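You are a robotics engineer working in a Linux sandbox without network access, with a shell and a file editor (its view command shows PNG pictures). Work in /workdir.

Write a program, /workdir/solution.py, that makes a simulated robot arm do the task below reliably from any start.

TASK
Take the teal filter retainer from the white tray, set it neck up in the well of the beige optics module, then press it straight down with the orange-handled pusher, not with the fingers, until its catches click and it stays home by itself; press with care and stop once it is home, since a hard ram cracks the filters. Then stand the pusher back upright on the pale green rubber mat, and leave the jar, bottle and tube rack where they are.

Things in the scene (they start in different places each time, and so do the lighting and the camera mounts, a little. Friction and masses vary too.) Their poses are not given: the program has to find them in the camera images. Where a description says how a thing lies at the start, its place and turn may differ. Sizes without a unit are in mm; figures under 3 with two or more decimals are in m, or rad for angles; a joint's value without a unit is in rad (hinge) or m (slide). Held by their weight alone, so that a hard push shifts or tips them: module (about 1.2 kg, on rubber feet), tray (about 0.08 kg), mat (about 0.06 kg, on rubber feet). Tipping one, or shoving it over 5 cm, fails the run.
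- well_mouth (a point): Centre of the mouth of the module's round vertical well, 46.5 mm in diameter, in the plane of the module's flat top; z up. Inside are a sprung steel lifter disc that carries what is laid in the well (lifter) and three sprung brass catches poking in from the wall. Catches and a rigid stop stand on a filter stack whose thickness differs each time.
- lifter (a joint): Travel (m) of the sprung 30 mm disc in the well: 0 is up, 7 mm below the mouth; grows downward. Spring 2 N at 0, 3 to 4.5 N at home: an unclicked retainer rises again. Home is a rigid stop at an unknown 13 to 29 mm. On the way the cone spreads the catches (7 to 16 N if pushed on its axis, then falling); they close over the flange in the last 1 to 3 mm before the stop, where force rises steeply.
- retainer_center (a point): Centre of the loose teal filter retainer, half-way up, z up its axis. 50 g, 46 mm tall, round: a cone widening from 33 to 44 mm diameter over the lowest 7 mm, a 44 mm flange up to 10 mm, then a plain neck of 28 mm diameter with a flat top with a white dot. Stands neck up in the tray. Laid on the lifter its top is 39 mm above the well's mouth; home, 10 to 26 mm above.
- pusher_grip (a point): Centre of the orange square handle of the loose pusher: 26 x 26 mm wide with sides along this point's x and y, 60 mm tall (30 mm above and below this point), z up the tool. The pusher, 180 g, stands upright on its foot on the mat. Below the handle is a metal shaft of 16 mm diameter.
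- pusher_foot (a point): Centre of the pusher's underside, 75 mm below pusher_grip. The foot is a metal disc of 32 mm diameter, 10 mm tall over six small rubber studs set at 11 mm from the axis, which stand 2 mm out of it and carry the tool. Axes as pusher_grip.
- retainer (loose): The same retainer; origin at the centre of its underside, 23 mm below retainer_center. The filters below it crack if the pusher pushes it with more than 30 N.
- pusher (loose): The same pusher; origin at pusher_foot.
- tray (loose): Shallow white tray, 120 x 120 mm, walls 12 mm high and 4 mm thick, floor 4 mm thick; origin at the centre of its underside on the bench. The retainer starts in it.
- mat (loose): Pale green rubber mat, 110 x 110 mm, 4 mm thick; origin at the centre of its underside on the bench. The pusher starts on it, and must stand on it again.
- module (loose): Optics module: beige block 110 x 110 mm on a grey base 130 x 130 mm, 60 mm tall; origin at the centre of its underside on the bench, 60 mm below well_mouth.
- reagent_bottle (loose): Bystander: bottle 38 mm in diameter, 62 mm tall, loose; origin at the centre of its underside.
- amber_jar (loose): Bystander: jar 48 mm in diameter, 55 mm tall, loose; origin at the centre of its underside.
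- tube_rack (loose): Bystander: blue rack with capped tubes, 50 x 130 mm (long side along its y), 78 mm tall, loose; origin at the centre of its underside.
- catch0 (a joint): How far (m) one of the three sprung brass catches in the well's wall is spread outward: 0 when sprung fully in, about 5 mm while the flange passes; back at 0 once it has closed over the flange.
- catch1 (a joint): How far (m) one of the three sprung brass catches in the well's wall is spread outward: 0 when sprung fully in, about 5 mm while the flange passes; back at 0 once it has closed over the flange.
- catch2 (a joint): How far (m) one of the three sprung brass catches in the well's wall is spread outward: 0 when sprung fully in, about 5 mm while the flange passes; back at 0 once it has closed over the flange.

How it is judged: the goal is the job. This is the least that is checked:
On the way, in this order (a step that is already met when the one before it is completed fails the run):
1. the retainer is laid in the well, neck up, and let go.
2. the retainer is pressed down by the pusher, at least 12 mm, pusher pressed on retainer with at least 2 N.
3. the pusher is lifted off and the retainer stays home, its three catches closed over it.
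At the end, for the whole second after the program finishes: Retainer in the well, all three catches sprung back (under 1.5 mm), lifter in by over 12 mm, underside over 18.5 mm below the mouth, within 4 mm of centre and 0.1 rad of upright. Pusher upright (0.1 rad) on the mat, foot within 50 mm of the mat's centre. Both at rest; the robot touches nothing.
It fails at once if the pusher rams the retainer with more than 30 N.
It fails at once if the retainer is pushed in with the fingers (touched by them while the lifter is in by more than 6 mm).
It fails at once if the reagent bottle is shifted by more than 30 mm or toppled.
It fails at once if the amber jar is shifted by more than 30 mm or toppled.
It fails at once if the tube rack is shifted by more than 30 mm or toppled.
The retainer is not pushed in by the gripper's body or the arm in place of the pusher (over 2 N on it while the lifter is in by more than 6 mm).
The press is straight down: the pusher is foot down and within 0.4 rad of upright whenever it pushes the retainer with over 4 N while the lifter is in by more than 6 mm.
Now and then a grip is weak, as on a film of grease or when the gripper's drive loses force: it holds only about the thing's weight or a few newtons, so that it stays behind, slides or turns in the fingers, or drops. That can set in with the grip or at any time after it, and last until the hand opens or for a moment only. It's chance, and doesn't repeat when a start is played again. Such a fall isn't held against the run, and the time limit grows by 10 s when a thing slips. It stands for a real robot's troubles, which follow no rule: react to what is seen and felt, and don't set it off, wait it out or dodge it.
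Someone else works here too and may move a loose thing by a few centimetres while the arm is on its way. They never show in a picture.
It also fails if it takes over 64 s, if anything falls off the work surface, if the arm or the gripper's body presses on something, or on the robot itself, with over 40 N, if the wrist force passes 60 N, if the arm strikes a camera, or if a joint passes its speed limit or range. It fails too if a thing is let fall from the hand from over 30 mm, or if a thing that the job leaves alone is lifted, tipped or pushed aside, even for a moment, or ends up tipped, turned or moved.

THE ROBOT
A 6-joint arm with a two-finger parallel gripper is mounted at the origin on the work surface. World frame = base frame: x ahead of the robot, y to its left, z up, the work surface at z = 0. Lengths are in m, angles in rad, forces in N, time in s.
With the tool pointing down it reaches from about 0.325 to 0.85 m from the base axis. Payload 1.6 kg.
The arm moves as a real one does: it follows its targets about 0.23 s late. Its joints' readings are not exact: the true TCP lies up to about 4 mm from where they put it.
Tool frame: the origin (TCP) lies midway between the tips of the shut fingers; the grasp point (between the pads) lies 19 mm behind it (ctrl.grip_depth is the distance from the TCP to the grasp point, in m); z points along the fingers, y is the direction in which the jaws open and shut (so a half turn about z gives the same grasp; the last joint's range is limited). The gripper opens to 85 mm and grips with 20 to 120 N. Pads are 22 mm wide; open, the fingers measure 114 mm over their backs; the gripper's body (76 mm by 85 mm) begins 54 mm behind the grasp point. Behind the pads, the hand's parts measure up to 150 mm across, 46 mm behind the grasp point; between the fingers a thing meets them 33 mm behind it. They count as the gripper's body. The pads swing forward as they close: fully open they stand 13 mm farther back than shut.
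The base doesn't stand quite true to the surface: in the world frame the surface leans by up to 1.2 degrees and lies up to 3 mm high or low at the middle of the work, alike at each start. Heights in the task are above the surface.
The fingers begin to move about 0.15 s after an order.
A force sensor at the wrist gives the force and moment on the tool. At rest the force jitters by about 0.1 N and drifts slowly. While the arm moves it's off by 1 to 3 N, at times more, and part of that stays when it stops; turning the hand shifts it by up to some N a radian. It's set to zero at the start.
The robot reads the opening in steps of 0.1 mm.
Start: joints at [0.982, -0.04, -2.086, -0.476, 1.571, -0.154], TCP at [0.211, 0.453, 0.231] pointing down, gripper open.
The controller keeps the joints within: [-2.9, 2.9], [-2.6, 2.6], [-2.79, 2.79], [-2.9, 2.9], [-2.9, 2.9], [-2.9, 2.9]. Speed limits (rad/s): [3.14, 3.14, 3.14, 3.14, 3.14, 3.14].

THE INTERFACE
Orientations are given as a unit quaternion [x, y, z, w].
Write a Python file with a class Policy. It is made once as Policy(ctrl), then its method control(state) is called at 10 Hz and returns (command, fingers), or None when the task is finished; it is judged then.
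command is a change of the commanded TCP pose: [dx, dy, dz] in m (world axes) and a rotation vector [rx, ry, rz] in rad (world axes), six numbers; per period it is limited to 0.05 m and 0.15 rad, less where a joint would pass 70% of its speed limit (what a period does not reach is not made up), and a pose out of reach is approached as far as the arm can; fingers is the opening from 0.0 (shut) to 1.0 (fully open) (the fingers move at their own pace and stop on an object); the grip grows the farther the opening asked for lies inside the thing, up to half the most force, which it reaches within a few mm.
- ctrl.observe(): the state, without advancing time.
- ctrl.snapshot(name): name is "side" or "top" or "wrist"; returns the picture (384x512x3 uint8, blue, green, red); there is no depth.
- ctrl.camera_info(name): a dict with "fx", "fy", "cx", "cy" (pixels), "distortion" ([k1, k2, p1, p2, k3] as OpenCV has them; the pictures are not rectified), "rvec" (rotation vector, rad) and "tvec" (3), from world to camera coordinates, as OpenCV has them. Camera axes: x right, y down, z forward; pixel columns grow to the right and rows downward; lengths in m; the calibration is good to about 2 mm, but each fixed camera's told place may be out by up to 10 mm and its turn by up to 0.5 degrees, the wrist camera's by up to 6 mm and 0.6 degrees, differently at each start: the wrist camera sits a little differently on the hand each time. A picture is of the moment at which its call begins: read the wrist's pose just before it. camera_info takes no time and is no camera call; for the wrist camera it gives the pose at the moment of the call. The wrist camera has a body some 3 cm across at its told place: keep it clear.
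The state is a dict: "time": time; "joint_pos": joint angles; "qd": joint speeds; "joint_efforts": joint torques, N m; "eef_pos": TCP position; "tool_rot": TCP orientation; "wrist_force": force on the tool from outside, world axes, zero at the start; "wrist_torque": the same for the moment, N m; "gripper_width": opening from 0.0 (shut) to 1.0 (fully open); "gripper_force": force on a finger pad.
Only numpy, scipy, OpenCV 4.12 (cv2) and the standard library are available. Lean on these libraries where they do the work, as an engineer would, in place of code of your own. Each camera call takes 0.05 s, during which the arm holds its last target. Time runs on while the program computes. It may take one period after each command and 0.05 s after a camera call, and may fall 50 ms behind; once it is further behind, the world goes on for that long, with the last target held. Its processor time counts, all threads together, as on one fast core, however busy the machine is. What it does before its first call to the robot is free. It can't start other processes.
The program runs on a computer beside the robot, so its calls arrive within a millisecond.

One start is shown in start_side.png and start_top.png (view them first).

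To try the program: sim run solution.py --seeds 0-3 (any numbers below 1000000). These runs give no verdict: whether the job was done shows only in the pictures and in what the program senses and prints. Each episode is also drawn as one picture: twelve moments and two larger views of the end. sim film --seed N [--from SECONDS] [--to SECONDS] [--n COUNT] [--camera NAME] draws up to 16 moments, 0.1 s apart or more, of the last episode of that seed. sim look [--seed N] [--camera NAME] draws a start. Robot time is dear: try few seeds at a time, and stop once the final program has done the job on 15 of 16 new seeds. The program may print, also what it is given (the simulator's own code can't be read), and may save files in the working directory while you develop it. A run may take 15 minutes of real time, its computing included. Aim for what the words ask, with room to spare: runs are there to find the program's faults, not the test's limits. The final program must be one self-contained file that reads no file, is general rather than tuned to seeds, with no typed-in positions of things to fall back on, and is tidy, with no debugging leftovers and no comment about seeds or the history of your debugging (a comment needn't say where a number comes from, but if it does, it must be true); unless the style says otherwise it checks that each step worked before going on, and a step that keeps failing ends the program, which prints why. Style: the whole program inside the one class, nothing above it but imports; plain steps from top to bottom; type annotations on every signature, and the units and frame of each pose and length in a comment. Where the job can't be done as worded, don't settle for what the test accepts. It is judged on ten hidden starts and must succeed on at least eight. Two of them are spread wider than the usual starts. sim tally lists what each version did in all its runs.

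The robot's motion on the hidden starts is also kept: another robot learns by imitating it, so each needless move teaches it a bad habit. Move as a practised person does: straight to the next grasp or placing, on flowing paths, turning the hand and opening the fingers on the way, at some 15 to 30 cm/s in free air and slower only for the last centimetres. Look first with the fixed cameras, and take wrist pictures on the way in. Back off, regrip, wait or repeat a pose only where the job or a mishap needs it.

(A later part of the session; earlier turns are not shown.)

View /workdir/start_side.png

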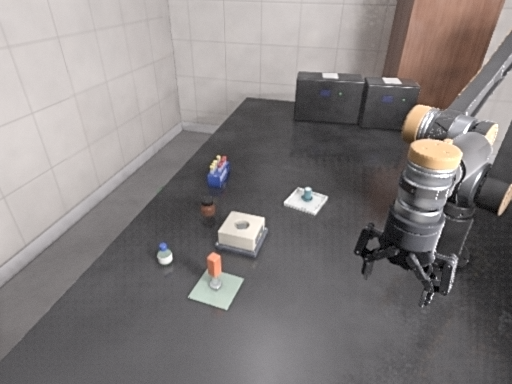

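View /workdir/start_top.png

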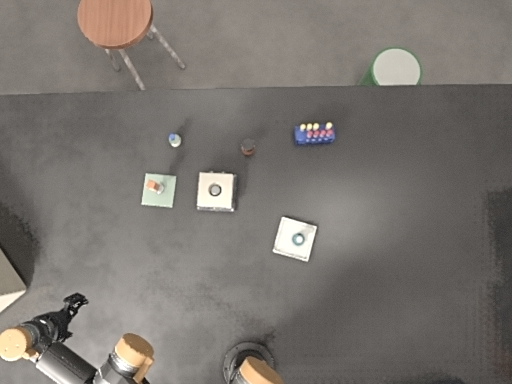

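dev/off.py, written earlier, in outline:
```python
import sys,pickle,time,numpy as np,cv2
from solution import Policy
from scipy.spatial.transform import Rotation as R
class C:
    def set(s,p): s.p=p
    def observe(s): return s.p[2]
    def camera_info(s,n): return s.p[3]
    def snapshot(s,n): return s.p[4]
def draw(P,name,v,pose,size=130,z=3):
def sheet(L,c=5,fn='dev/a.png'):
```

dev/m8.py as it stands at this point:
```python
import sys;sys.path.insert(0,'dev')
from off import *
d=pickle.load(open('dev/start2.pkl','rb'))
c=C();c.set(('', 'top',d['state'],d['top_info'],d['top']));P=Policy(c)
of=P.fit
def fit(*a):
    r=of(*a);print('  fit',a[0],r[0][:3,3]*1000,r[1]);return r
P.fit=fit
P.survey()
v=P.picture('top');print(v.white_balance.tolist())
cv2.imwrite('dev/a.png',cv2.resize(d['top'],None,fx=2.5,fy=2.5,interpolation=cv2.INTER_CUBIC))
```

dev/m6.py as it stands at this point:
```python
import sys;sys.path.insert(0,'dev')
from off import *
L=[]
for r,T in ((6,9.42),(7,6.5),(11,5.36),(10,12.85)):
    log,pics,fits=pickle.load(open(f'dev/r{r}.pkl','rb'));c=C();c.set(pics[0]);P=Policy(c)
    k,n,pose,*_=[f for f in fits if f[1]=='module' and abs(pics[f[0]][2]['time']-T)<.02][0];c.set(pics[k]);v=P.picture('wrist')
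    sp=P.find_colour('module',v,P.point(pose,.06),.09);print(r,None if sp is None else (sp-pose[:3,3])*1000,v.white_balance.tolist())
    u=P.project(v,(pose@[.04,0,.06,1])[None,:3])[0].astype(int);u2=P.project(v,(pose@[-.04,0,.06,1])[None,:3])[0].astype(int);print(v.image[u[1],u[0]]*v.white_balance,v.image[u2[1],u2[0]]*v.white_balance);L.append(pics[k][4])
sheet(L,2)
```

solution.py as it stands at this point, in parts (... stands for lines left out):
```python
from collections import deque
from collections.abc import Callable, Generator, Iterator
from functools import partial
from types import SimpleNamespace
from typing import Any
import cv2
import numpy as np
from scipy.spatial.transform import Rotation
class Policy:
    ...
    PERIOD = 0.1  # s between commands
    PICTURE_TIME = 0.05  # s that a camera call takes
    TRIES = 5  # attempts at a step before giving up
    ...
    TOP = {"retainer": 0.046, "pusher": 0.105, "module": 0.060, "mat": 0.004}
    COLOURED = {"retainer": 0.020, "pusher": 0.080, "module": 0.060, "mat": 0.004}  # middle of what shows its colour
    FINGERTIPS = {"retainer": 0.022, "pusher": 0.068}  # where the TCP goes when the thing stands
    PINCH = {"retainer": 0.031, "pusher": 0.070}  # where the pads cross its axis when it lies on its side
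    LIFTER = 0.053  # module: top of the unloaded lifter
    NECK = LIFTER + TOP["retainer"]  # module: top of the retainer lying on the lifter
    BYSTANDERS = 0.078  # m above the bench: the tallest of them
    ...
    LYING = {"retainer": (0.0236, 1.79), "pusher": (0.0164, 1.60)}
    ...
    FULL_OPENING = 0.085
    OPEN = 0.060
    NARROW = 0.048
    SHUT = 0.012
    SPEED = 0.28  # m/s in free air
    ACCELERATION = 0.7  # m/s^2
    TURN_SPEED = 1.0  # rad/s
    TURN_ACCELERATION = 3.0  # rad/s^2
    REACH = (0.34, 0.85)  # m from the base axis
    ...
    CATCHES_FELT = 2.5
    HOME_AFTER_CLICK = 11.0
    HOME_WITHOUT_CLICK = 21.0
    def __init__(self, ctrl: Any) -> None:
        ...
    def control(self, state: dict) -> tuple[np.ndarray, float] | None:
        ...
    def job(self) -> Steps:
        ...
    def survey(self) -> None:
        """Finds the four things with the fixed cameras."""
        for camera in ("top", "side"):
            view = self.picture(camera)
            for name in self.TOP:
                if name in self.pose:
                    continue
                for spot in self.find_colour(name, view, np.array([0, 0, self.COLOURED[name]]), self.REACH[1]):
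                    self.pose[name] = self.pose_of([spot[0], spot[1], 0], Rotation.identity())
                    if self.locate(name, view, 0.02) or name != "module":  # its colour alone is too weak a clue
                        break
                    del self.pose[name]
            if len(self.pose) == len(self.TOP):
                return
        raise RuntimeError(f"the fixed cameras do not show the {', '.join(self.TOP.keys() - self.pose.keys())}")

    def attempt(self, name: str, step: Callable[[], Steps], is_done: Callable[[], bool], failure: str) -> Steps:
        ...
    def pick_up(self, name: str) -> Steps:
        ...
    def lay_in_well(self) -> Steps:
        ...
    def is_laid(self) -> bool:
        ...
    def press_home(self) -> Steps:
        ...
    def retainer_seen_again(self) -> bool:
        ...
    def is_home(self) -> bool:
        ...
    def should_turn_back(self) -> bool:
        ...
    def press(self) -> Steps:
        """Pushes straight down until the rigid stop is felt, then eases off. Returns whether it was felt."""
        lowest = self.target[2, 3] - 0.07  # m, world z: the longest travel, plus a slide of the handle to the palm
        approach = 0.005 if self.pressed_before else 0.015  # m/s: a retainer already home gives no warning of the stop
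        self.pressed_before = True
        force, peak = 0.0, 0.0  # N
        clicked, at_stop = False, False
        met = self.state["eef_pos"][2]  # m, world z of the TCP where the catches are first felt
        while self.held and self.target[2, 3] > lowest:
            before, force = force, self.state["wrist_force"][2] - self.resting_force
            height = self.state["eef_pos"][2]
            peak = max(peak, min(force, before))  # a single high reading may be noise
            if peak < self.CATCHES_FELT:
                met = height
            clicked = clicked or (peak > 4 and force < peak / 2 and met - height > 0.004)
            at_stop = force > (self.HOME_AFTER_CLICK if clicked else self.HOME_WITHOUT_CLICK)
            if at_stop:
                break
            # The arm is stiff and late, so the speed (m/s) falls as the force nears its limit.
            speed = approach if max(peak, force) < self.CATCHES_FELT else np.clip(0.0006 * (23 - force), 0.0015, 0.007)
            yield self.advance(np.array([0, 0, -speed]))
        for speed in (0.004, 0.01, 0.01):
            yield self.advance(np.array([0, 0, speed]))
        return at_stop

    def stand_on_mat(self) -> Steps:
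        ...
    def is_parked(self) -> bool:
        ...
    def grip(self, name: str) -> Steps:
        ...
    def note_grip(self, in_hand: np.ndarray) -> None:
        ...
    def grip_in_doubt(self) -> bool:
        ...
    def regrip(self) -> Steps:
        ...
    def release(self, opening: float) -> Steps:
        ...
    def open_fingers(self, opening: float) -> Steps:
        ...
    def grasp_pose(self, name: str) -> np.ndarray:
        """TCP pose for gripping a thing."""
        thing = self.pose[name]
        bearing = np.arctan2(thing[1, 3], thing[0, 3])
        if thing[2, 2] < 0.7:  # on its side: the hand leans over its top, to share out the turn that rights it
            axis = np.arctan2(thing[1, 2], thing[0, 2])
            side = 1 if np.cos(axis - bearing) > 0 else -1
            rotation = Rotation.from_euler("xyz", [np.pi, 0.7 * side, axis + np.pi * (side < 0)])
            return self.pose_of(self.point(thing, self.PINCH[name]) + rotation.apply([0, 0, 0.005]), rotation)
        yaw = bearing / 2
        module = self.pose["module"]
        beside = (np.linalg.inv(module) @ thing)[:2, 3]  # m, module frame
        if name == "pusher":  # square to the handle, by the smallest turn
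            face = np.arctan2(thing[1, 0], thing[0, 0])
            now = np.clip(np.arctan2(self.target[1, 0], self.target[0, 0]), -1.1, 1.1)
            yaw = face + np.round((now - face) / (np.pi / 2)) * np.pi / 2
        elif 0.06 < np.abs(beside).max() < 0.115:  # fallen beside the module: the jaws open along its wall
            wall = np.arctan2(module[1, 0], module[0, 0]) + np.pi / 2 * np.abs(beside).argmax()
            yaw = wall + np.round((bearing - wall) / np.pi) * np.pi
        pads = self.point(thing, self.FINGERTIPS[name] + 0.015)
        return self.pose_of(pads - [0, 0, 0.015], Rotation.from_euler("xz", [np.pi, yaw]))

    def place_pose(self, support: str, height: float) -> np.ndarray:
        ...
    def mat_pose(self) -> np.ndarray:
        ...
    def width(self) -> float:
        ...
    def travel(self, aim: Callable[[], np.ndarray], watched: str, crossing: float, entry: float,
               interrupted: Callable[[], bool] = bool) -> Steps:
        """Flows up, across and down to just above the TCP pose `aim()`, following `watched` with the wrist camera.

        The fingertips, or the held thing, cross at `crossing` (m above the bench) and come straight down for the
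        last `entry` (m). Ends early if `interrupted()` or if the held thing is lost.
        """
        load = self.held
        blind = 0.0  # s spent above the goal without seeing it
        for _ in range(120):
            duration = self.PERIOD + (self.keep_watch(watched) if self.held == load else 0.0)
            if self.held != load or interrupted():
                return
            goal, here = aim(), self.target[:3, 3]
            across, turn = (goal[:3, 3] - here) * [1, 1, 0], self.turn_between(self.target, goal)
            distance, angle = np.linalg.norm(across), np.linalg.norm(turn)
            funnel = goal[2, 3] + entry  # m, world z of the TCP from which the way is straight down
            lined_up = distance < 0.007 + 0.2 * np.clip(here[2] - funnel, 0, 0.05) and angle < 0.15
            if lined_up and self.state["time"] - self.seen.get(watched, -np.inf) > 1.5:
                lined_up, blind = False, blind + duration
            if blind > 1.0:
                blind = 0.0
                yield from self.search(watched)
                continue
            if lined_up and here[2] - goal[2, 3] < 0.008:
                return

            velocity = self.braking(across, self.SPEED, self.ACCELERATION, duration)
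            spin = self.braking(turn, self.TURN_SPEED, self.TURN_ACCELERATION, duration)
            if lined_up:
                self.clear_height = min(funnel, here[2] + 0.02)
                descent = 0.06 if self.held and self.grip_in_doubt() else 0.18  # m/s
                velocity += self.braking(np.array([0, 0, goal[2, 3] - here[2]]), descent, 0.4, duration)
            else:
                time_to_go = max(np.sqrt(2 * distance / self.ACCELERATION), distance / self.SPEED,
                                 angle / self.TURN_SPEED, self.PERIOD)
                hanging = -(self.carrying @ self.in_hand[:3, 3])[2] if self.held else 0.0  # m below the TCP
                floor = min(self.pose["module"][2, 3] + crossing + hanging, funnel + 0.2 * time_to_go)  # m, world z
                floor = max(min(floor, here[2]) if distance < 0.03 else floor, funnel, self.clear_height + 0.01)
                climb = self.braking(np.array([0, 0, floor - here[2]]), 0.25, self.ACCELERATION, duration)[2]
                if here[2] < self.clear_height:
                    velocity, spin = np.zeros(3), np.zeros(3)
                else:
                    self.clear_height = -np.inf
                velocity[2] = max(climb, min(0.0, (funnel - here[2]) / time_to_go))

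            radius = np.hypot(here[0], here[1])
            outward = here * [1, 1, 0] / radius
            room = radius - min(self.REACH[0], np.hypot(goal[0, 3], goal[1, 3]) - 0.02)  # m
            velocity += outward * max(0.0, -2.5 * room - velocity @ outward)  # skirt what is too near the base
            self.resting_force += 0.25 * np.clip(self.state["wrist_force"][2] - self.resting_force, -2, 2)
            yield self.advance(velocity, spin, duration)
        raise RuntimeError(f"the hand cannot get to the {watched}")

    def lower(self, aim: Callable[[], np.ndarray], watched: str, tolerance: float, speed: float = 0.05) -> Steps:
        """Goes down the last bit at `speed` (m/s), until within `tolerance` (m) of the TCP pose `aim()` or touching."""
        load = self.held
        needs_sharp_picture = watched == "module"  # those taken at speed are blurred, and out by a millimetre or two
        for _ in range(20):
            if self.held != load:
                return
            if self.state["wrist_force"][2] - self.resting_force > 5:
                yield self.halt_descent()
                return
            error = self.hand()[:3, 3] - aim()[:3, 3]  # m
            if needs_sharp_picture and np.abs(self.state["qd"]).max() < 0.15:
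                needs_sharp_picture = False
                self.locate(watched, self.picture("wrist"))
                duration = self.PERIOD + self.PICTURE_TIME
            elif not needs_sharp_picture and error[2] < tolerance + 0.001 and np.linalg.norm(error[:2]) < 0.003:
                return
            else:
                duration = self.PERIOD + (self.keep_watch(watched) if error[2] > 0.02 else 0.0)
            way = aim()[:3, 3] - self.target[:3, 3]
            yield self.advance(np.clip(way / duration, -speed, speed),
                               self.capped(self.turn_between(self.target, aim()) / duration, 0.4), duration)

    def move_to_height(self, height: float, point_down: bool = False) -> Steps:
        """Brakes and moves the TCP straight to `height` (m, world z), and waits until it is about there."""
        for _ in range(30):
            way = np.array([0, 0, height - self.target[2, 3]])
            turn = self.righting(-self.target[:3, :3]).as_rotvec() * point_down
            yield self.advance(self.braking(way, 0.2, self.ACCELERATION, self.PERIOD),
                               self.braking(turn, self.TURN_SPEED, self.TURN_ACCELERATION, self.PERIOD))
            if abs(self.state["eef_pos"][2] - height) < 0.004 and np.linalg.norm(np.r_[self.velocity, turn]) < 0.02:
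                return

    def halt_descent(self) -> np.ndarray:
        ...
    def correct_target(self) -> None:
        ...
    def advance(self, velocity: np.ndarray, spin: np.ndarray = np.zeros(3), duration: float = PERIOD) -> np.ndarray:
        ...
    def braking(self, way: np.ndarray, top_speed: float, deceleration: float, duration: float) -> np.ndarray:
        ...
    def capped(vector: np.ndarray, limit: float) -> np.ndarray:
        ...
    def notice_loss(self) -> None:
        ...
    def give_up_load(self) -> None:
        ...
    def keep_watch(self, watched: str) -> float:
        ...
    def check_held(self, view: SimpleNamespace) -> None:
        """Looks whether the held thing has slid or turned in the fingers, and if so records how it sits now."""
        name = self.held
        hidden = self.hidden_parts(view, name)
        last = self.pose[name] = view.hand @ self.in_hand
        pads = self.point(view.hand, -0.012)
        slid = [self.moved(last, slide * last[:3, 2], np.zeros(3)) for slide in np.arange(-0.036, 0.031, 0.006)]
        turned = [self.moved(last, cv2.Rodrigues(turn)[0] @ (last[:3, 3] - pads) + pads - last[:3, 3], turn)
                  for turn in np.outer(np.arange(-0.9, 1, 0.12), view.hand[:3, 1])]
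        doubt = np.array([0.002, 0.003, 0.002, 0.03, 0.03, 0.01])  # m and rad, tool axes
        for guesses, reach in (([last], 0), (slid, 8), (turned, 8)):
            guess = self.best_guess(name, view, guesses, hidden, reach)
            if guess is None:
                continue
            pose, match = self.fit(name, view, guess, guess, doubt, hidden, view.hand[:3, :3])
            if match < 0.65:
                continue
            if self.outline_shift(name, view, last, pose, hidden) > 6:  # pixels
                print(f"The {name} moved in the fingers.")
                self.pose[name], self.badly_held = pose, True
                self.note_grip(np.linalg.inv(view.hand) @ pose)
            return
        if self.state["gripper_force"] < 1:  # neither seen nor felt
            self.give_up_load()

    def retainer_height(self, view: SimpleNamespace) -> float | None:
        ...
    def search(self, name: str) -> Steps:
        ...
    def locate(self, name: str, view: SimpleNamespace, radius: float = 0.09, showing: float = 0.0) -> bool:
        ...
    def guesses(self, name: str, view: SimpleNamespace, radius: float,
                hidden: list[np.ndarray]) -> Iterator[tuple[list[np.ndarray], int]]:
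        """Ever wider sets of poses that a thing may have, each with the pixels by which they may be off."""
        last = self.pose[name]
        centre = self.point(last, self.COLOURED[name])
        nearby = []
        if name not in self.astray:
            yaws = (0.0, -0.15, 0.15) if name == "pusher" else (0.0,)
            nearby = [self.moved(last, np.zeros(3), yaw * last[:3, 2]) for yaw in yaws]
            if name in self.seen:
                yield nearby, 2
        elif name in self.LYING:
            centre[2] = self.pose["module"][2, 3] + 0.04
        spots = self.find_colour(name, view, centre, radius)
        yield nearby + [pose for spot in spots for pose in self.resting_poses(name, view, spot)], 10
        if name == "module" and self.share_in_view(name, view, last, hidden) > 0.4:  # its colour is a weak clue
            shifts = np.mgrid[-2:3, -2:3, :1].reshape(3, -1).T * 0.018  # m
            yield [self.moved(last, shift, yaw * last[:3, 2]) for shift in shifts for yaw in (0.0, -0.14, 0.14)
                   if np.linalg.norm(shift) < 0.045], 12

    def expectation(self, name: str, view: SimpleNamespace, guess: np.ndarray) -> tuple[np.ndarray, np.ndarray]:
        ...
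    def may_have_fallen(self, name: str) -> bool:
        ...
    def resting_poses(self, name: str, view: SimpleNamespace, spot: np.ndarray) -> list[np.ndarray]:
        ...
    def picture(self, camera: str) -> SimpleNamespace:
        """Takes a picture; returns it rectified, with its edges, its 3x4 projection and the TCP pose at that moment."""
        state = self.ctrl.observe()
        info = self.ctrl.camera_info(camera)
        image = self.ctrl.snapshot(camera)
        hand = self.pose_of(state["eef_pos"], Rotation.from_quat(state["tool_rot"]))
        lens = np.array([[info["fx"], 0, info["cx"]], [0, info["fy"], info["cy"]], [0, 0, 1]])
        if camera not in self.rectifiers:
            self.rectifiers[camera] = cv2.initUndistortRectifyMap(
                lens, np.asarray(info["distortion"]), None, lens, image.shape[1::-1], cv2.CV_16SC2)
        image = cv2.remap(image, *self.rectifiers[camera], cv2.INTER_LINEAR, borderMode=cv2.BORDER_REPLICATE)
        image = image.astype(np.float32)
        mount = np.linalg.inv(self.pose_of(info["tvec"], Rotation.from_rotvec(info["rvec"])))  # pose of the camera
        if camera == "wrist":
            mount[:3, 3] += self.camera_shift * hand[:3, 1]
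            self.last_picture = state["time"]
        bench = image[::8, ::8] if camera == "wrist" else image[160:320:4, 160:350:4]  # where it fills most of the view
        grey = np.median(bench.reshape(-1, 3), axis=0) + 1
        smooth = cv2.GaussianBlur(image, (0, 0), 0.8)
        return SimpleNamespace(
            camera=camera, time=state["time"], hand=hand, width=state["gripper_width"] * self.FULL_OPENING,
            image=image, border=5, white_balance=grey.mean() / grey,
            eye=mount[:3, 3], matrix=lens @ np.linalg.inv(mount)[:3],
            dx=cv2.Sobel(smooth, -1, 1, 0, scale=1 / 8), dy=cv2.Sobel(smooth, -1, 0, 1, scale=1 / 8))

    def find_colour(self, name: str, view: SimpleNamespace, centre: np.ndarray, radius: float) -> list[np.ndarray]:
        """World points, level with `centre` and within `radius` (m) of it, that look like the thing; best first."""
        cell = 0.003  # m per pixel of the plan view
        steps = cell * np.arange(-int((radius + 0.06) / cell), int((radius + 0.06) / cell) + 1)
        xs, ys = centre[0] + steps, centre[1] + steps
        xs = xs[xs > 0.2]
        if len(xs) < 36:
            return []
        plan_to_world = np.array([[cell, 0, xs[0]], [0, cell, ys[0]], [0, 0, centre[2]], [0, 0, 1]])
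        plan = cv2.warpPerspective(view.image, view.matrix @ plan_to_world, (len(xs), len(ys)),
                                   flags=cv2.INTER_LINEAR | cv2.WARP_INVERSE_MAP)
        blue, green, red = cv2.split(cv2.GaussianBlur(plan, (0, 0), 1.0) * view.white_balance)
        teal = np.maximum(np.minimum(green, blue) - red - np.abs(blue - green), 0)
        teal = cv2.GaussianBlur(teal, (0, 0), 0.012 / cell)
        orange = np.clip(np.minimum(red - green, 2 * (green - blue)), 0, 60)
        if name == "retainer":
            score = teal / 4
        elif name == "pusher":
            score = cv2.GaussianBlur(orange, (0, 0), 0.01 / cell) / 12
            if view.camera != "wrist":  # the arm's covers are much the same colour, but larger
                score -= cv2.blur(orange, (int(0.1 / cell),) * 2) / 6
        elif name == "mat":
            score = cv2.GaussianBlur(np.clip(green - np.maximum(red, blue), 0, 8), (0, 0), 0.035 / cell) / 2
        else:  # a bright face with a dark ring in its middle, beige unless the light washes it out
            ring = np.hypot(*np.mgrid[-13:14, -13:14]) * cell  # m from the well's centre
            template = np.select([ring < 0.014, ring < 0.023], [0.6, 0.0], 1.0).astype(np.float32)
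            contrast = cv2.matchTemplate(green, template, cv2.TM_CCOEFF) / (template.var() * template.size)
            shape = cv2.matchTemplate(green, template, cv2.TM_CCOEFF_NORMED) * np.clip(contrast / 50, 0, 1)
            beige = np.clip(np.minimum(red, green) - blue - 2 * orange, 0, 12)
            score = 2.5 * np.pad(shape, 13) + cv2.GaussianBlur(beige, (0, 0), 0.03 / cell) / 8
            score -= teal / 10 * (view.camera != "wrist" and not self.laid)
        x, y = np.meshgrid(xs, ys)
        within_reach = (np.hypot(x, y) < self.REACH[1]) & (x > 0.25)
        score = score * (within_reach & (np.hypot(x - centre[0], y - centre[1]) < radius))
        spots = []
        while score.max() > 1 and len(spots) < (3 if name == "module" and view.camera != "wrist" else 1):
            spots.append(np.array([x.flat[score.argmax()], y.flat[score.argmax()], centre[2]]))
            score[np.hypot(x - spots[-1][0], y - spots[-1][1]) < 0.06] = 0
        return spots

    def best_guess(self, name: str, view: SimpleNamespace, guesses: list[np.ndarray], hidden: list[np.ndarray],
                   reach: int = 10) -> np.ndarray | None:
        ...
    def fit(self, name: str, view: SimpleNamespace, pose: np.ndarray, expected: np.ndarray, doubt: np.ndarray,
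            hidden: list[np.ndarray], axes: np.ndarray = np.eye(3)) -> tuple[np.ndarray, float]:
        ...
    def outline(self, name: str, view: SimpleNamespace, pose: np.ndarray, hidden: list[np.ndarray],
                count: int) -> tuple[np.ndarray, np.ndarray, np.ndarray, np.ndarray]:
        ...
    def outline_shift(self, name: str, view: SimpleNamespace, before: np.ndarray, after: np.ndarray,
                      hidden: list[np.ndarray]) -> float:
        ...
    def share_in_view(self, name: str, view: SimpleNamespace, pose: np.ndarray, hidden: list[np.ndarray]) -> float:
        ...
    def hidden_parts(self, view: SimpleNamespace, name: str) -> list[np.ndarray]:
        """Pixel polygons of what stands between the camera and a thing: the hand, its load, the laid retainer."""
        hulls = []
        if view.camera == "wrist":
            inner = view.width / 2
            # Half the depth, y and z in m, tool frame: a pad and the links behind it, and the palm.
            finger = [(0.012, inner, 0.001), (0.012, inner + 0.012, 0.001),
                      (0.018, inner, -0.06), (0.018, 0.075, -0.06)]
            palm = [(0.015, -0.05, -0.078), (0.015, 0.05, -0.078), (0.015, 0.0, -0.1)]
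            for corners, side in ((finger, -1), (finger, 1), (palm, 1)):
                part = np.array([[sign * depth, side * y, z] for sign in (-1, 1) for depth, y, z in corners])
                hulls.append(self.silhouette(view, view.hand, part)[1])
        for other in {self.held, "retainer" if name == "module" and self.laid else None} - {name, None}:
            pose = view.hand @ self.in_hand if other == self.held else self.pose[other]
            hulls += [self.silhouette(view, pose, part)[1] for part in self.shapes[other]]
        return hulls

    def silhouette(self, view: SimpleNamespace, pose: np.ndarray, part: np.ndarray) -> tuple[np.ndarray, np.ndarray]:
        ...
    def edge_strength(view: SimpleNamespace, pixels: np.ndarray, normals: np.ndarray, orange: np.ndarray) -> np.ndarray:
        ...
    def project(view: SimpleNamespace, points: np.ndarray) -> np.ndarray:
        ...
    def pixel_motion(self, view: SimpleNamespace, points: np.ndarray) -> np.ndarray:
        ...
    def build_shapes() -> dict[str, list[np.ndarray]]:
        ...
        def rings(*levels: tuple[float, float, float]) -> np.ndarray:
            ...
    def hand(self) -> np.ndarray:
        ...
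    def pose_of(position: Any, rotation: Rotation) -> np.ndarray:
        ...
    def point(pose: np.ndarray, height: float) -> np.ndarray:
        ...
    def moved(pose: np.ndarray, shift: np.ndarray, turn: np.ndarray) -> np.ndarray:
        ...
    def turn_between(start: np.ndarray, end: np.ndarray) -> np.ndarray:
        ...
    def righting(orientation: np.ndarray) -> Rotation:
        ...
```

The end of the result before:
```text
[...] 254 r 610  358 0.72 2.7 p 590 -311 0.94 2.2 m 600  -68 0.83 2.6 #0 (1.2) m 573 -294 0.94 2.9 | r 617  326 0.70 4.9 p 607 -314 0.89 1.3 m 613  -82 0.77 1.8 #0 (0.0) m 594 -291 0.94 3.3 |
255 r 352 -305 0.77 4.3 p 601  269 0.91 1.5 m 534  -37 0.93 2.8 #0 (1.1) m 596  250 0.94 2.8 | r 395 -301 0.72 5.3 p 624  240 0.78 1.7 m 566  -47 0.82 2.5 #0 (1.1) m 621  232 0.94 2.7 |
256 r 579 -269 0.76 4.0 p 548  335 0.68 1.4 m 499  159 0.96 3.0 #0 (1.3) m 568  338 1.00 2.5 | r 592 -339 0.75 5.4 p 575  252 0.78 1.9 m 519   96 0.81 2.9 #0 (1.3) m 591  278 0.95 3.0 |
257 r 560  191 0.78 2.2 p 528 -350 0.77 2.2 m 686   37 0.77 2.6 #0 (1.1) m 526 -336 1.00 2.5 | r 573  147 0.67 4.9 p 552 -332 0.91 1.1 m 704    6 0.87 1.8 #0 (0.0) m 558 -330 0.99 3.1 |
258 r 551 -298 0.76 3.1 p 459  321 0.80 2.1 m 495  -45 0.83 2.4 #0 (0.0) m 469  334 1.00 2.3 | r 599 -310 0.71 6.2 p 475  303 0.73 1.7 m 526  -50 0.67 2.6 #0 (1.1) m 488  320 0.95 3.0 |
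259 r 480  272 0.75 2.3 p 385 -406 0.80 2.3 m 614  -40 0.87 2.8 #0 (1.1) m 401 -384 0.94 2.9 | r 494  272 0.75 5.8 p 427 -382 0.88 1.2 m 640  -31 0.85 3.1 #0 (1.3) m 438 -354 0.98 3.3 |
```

```bash
cd /workdir && python3 - <<'E'
s=open('solution.py').read()
def rep(a,b):
    global s
    assert s.count(a)==1,a
    s=s.replace(a,b)
rep('''                    if self.locate(name, view, 0.02) or name != "module":  # its colour alone is too weak a clue
''','''                    if self.locate(name, view, 0.02):
''')
rep('"""Finds the four things with the fixed cameras."""','"""Finds the four things with the fixed cameras: each by its colour, confirmed by its outline."""')
rep('''        spots = self.find_colour(name, view, centre, radius)
''','''        spots = self.find_colour(name, view, centre, radius)[:3 if name == "module" else 1]
''')
rep('''score.max() > 1 and len(spots) < (3 if name == "module" and view.camera != "wrist" else 1):''','''score.max() > 0.8 and len(spots) < 3:''')
open('solution.py','w').write(s)
E
cat > dev/m10.py <<'E'
import sys;sys.path.insert(0,'dev')
from off import *
d=pickle.load(open('dev/start2.pkl','rb'))
class D(C):
    def observe(s): return d['state']
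    def camera_info(s,n): return d[n+'_info']
    def snapshot(s,n): s.used.append(n);return s.im[n]
for s in [112,*range(200,260)]:
    c=D();c.used=[];c.im={k:d[k] if s==112 else cv2.imread(f'dev/looks/{k}_{s}.png') for k in('top','side')}
    P=Policy(c);t=time.process_time();P.survey()
    print(s,c.used,f'{time.process_time()-t:.2f}',*[(n[:3],*(P.pose[n][:2,3]*1000).round().astype(int).tolist()) for n in P.TOP])
E
python3 dev/m10.py
cat > dev/m11.py <<'E'
import sys;sys.path.insert(0,'dev')
from off import *
import old,solution
rng=np.random.default_rng(0);N=0;ok=np.zeros((2,2));col=np.zeros(2);T=np.zeros(2)
for r in (2,3,5,6,7,8,9,10,11,15,18,20,21,24,25):
    log,pics,fits=pickle.load(open(f'dev/r{r}.pkl','rb'));c=C();c.set(pics[0]);t=np.array([l[0]['time'] for l in log])
    Ps=old.Policy(c),solution.Policy(c)
    for k,n,pose,m,held,hand,sh in fits:
        tt=pics[k][2]['time'];j=np.searchsorted(t,tt-.06)
        if n!='module' or pics[k][1]!='wrist' or m<.72 or not held or k>=105 or not log[j][3].startswith(('lay','press')):continue
        c.set(pics[k]);N+=1;a=rng.uniform(0,6.3)
        for i,P in enumerate(Ps):
          for q,dd in enumerate((.025,.05)):
            P.camera_shift=sh;v=P.picture('wrist');P.held=held;P.in_hand=log[j][7];P.laid=held=='pusher';P.pose={a:b.copy() for a,b in log[j][6].items()};P.seen={'module':0}
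            P.pose['module']=P.moved(pose,dd*np.array([np.cos(a),np.sin(a),0]),np.array([0,0,dd*4]))
            if P.laid:P.pose['retainer'][:3,3]+=(P.pose['module']-pose)[:3,3]
            t0=time.process_time();f=P.locate('module',v);T[i]+=time.process_time()-t0;e=np.linalg.norm((P.pose['module']-pose)[:2,3])
            ok[i,q]+=f and e<.003
            if f and e>=.003: print('wrong',i,r,round(tt,2),round(e*1000,1))
print(N,ok,(T/N/2).tolist())
E
python3 dev/m11.py
```

```text
112 ['top'] 0.23 ('ret', 566, 224) ('pus', 505, -275) ('mod', 562, 15) ('mat', 480, -253)
200 ['top'] 0.21 ('ret', 547, 319) ('pus', 586, -172) ('mod', 482, 174) ('mat', 565, -143)
201 ['top'] 0.15 ('ret', 427, 253) ('pus', 549, -196) ('mod', 542, -9) ('mat', 516, -188)
202 ['top'] 0.13 ('ret', 347, -323) ('pus', 489, 186) ('mod', 457, -55) ('mat', 477, 178)
203 ['top'] 0.14 ('ret', 413, 231) ('pus', 432, -82) ('mod', 661, -53) ('mat', 427, -101)
204 ['top'] 0.14 ('ret', 351, 273) ('pus', 576, -137) ('mod', 568, 0) ('mat', 577, -163)
205 ['top'] 0.14 ('ret', 599, 156) ('pus', 565, -263) ('mod', 505, -45) ('mat', 579, -253)
206 ['top'] 0.14 ('ret', 455, -272) ('pus', 550, 306) ('mod', 591, -42) ('mat', 554, 314)
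207 ['top'] 0.14 ('ret', 425, -271) ('pus', 649, 202) ('mod', 536, -60) ('mat', 632, 218)
208 ['top'] 0.14 ('ret', 515, -219) ('pus', 589, 352) ('mod', 512, 121) ('mat', 579, 352)
209 ['top'] 0.14 ('ret', 502, -220) ('pus', 521, 212) ('mod', 609, 32) ('mat', 507, 193)
210 ['top'] 0.14 ('ret', 579, -150) ('pus', 528, 347) ('mod', 585, 10) ('mat', 539, 344)
211 ['top'] 0.14 ('ret', 434, 332) ('pus', 558, -235) ('mod', 525, -15) ('mat', 543, -217)
212 ['top'] 0.15 ('ret', 448, -274) ('pus', 510, 303) ('mod', 586, -127) ('mat', 520, 310)
213 ['top'] 0.15 ('ret', 381, 260) ('pus', 489, -360) ('mod', 434, 89) ('mat', 493, -373)
214 ['top'] 0.15 ('ret', 483, -243) ('pus', 439, 366) ('mod', 523, 94) ('mat', 457, 344)
215 ['top'] 0.15 ('ret', 510, 214) ('pus', 567, -337) ('mod', 632, 61) ('mat', 579, -312)
216 ['top'] 0.14 ('ret', 430, -368) ('pus', 483, 340) ('mod', 514, 64) ('mat', 492, 364)
217 ['top'] 0.17 ('ret', 652, -134) ('pus', 516, 365) ('mod', 584, 156) ('mat', 521, 354)
218 ['top'] 0.17 ('ret', 513, -246) ('pus', 499, 250) ('mod', 585, 54) ('mat', 521, 229)
219 ['top'] 0.22 ('ret', 488, -184) ('pus', 432, 200) ('mod', 675, 105) ('mat', 450, 194)
220 ['top'] 0.23 ('ret', 438, -325) ('pus', 573, 324) ('mod', 669, 52) ('mat', 548, 318)
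221 ['top', 'side'] 0.31 ('ret', 593, 227) ('pus', 532, -278) ('mod', 502, -69) ('mat', 544, -286)
222 ['top'] 0.23 ('ret', 493, 350) ('pus', 592, -205) ('mod', 461, 68) ('mat', 611, -181)
223 ['top'] 0.24 ('ret', 415, -302) ('pus', 652, 278) ('mod', 503, 87) ('mat', 643, 249)
224 ['top'] 0.25 ('ret', 408, 423) ('pus', 511, -156) ('mod', 578, 48) ('mat', 521, -155)
225 ['top'] 0.23 ('ret', 452, 275) ('pus', 523, -236) ('mod', 474, -27) ('mat', 528, -260)
226 ['top'] 0.23 ('ret', 496, 235) ('pus', 574, -220) ('mod', 642, 53) ('mat', 549, -232)
227 ['top', 'side'] 0.29 ('ret', 358, -226) ('pus', 580, 319) ('mod', 489, 11) ('mat', 592, 397)
228 ['top'] 0.15 ('ret', 642, 264) ('pus', 559, -249) ('mod', 605, 39) ('mat', 554, -245)
229 ['top'] 0.15 ('ret', 397, 366) ('pus', 530, -303) ('mod', 511, 99) ('mat', 547, -304)
230 ['top'] 0.14 ('ret', 594, -339) ('pus', 395, 377) ('mod', 561, 115) ('mat', 380, 364)
231 ['top'] 0.14 ('ret', 491, -150) ('pus', 575, 209) ('mod', 532, 36) ('mat', 549, 224)
232 ['top'] 0.14 ('ret', 464, 321) ('pus', 408, -258) ('mod', 644, 43) ('mat', 398, -268)
233 ['top'] 0.16 ('ret', 371, 362) ('pus', 547, -200) ('mod', 450, -66) ('mat', 532, -219)
234 ['top'] 0.22 ('ret', 383, -155) ('pus', 623, 339) ('mod', 568, -40) ('mat', 605, 345)
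235 ['top'] 0.22 ('ret', 573, -329) ('pus', 497, 188) ('mod', 529, -151) ('mat', 481, 176)
236 ['top'] 0.22 ('ret', 592, 325) ('pus', 547, -171) ('mod', 542, 42) ('mat', 525, -142)
237 ['top'] 0.15 ('ret', 520, 258) ('pus', 461, -331) ('mod', 523, -41) ('mat', 457, -337)
238 ['top'] 0.14 ('ret', 510, 267) ('pus', 423, -340) ('mod', 536, 11) ('mat', 432, -315)
239 ['top'] 0.14 ('ret', 499, 375) ('pus', 576, -122) ('mod', 436, 97) ('mat', 558, -135)
240 ['top'] 0.15 ('ret', 584, 356) ('pus', 444, -141) ('mod', 534, 52) ('mat', 437, -158)
241 ['top'] 0.14 ('ret', 570, -240) ('pus', 500, 339) ('mod', 434, 19) ('mat', 516, 325)
242 ['top'] 0.14 ('ret', 534, 245) ('pus', 638, -288) ('mod', 465, 35) ('mat', 620, -298)
243 ['top'] 0.14 ('ret', 543, 178) ('pus', 595, -342) ('mod', 468, -2) ('mat', 602, -334)
244 ['top'] 0.14 ('ret', 503, -256) ('pus', 491, 361) ('mod', 556, 111) ('mat', 513, 359)
245 ['top'] 0.14 ('ret', 457, 361) ('pus', 352, -312) ('mod', 547, 146) ('mat', 354, -317)
246 ['top'] 0.14 ('ret', 435, -162) ('pus', 495, 329) ('mod', 649, 127) ('mat', 491, 343)
247 ['top'] 0.14 ('ret', 539, 138) ('pus', 411, -257) ('mod', 619, -62) ('mat', 423, -266)
248 ['top'] 0.14 ('ret', 545, 270) ('pus', 563, -157) ('mod', 677, -1) ('mat', 569, -149)
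249 ['top'] 0.15 ('ret', 478, 315) ('pus', 385, -322) ('mod', 675, 42) ('mat', 391, -329)
250 ['top'] 0.13 ('ret', 438, 277) ('pus', 605, -187) ('mod', 522, 27) ('mat', 626, -173)
251 ['top'] 0.12 ('ret', 524, -227) ('pus', 538, 241) ('mod', 596, -14) ('mat', 547, 266)
252 ['top', 'side'] 0.17 ('ret', 562, -131) ('pus', 390, 347) ('mod', 577, 87) ('mat', 385, 380)
253 ['top'] 0.13 ('ret', 506, -150) ('pus', 564, 218) ('mod', 511, 37) ('mat', 552, 247)
254 ['top'] 0.15 ('ret', 610, 358) ('pus', 590, -311) ('mod', 600, -68) ('mat', 573, -294)
255 ['top'] 0.13 ('ret', 352, -305) ('pus', 601, 269) ('mod', 534, -37) ('mat', 596, 250)
256 ['top'] 0.13 ('ret', 579, -269) ('pus', 548, 335) ('mod', 499, 159) ('mat', 568, 338)
257 ['top'] 0.14 ('ret', 560, 191) ('pus', 528, -350) ('mod', 686, 37) ('mat', 526, -336)
258 ['top'] 0.13 ('ret', 551, -298) ('pus', 459, 321) ('mod', 495, -45) ('mat', 469, 334)
259 ['top'] 0.13 ('ret', 480, 272) ('pus', 385, -406) ('mod', 614, -40) ('mat', 401, -384)
119 [[118. 110.]
 [117. 111.]] [0.056859284252100815, 0.05985295558823538]
```

```bash
cd /workdir && python3 - <<'E'
s=open('solution.py').read()
def rep(a,b):
    global s
    assert s.count(a)==1,a
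    s=s.replace(a,b)
rep("interrupted: Callable[[], bool] = bool)","interrupted: Callable[[], bool] | None = None)")
rep("or interrupted():","or (interrupted and interrupted()):")
rep("""        bench = image[::8, ::8] if camera == "wrist" else image[160:320:4, 160:350:4]  # where it fills most of the view
""","""        bench = image[::8, ::8] if camera == "wrist" else image[160:320:4, 160:350:4]  # pixels, mostly of the bench
""")
rep("""        pads = self.point(thing, self.FINGERTIPS[name] + 0.015)
""","""        pads = self.point(thing, self.FINGERTIPS[name] + 0.015)  # m, world frame
""")
rep("""        pads = self.point(view.hand, -0.012)
""","""        pads = self.point(view.hand, -0.012)  # m, world frame
""")
rep("""        centre = self.point(last, self.COLOURED[name])
""","""        centre = self.point(last, self.COLOURED[name])  # m, world frame
""")
rep("""            way = aim()[:3, 3] - self.target[:3, 3]
""","""            way = aim()[:3, 3] - self.target[:3, 3]  # m, world axes
""")
rep("""aim()[:3, 3]  # m
""","""aim()[:3, 3]  # m, world axes
""")
rep("""            way = np.array([0, 0, height - self.target[2, 3]])
""","""            way = np.array([0, 0, height - self.target[2, 3]])  # m, world axes
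""")
rep("""            goal, here = aim(), self.target[:3, 3]
""","""            goal, here = aim(), self.target[:3, 3]  # TCP pose and position (m), world frame
""")
rep("""            radius = np.hypot(here[0], here[1])
""","""            radius = np.hypot(here[0], here[1])  # m from the base axis
""")
rep("""            height = self.state["eef_pos"][2]
""","""            height = self.state["eef_pos"][2]  # m, world z
""")
rep("""            inner = view.width / 2
""","""            inner = view.width / 2  # m, tool y of a pad's face
""")
rep("""        xs, ys = centre[0] + steps, centre[1] + steps
""","""        xs, ys = centre[0] + steps, centre[1] + steps  # m, world frame
""")
open('solution.py','w').write(s)
E
awk 'length>120{print FILENAME": "FNR": "length}' solution.py; sim run solution.py --seeds 112; sim run solution.py --seeds 300-303
```

```text
seed 112: ran (19.03 s, 0.33 s of it while the program computed)
  peaks (forces smoothed over 0.04 s; joint_speed as a share of its limit): {'wrist_N': 14.02, 'joint_speed': 0.46}
  printed:
    Done: the retainer is home and the pusher stands on the mat.
seed 112 drawn, picture: /workdir/pics/film_48_112.png
1 run
seed 300: ran (21.88 s, 0.13 s of it while the program computed)
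  peaks (forces smoothed over 0.04 s; joint_speed as a share of its limit): {'wrist_N': 14.68, 'joint_speed': 0.47}; upsets: ['module was moved 15 mm at 1.8 s']
  printed:
    Done: the retainer is home and the pusher stands on the mat.
seed 301: ran (21.59 s, 0.09 s of it while the program computed)
  peaks (forces smoothed over 0.04 s; joint_speed as a share of its limit): {'wrist_N': 13.57, 'joint_speed': 0.42}; upsets: ['module was moved 23 mm at 2.0 s']
  printed:
    Done: the retainer is home and the pusher stands on the mat.
seed 302: ran (18.6 s)
  peaks (forces smoothed over 0.04 s; joint_speed as a share of its limit): {'wrist_N': 15.38, 'joint_speed': 0.2}; upsets: ['module was moved 35 mm at 2.1 s']
  printed:
    Done: the retainer is home and the pusher stands on the mat.
seed 303: ran (30.2 s, 0.4 s of it while the program computed)
  peaks (forces smoothed over 0.04 s; joint_speed as a share of its limit): {'wrist_N': 23.58, 'joint_speed': 0.42}
  printed:
    Done: the retainer is home and the pusher stands on the mat.
seed 300 drawn, picture: /workdir/pics/film_52_300.png
seed 301 drawn, picture: /workdir/pics/film_52_301.png
seed 302 drawn, picture: /workdir/pics/film_52_302.png
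seed 303 drawn, picture: /workdir/pics/film_52_303.png
4 run
```

View /workdir/pics/film_52_303.png

```bash
cd /workdir && sim film --seed 303 --from 12 --to 27 --n 16 --camera wrist
```

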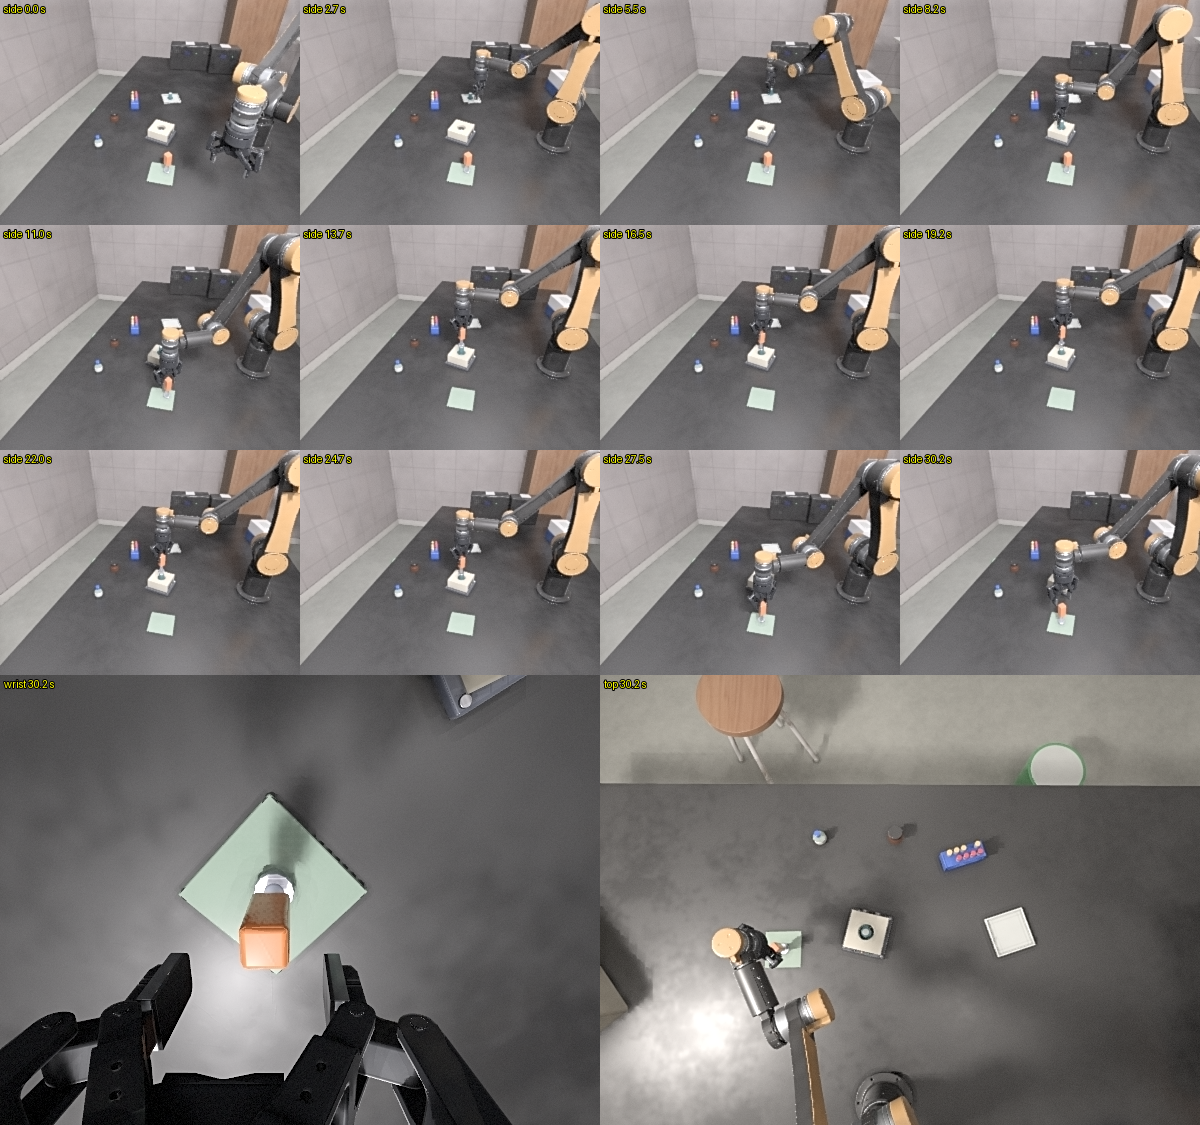

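```text
picture: /workdir/pics/part_3_303.png
```

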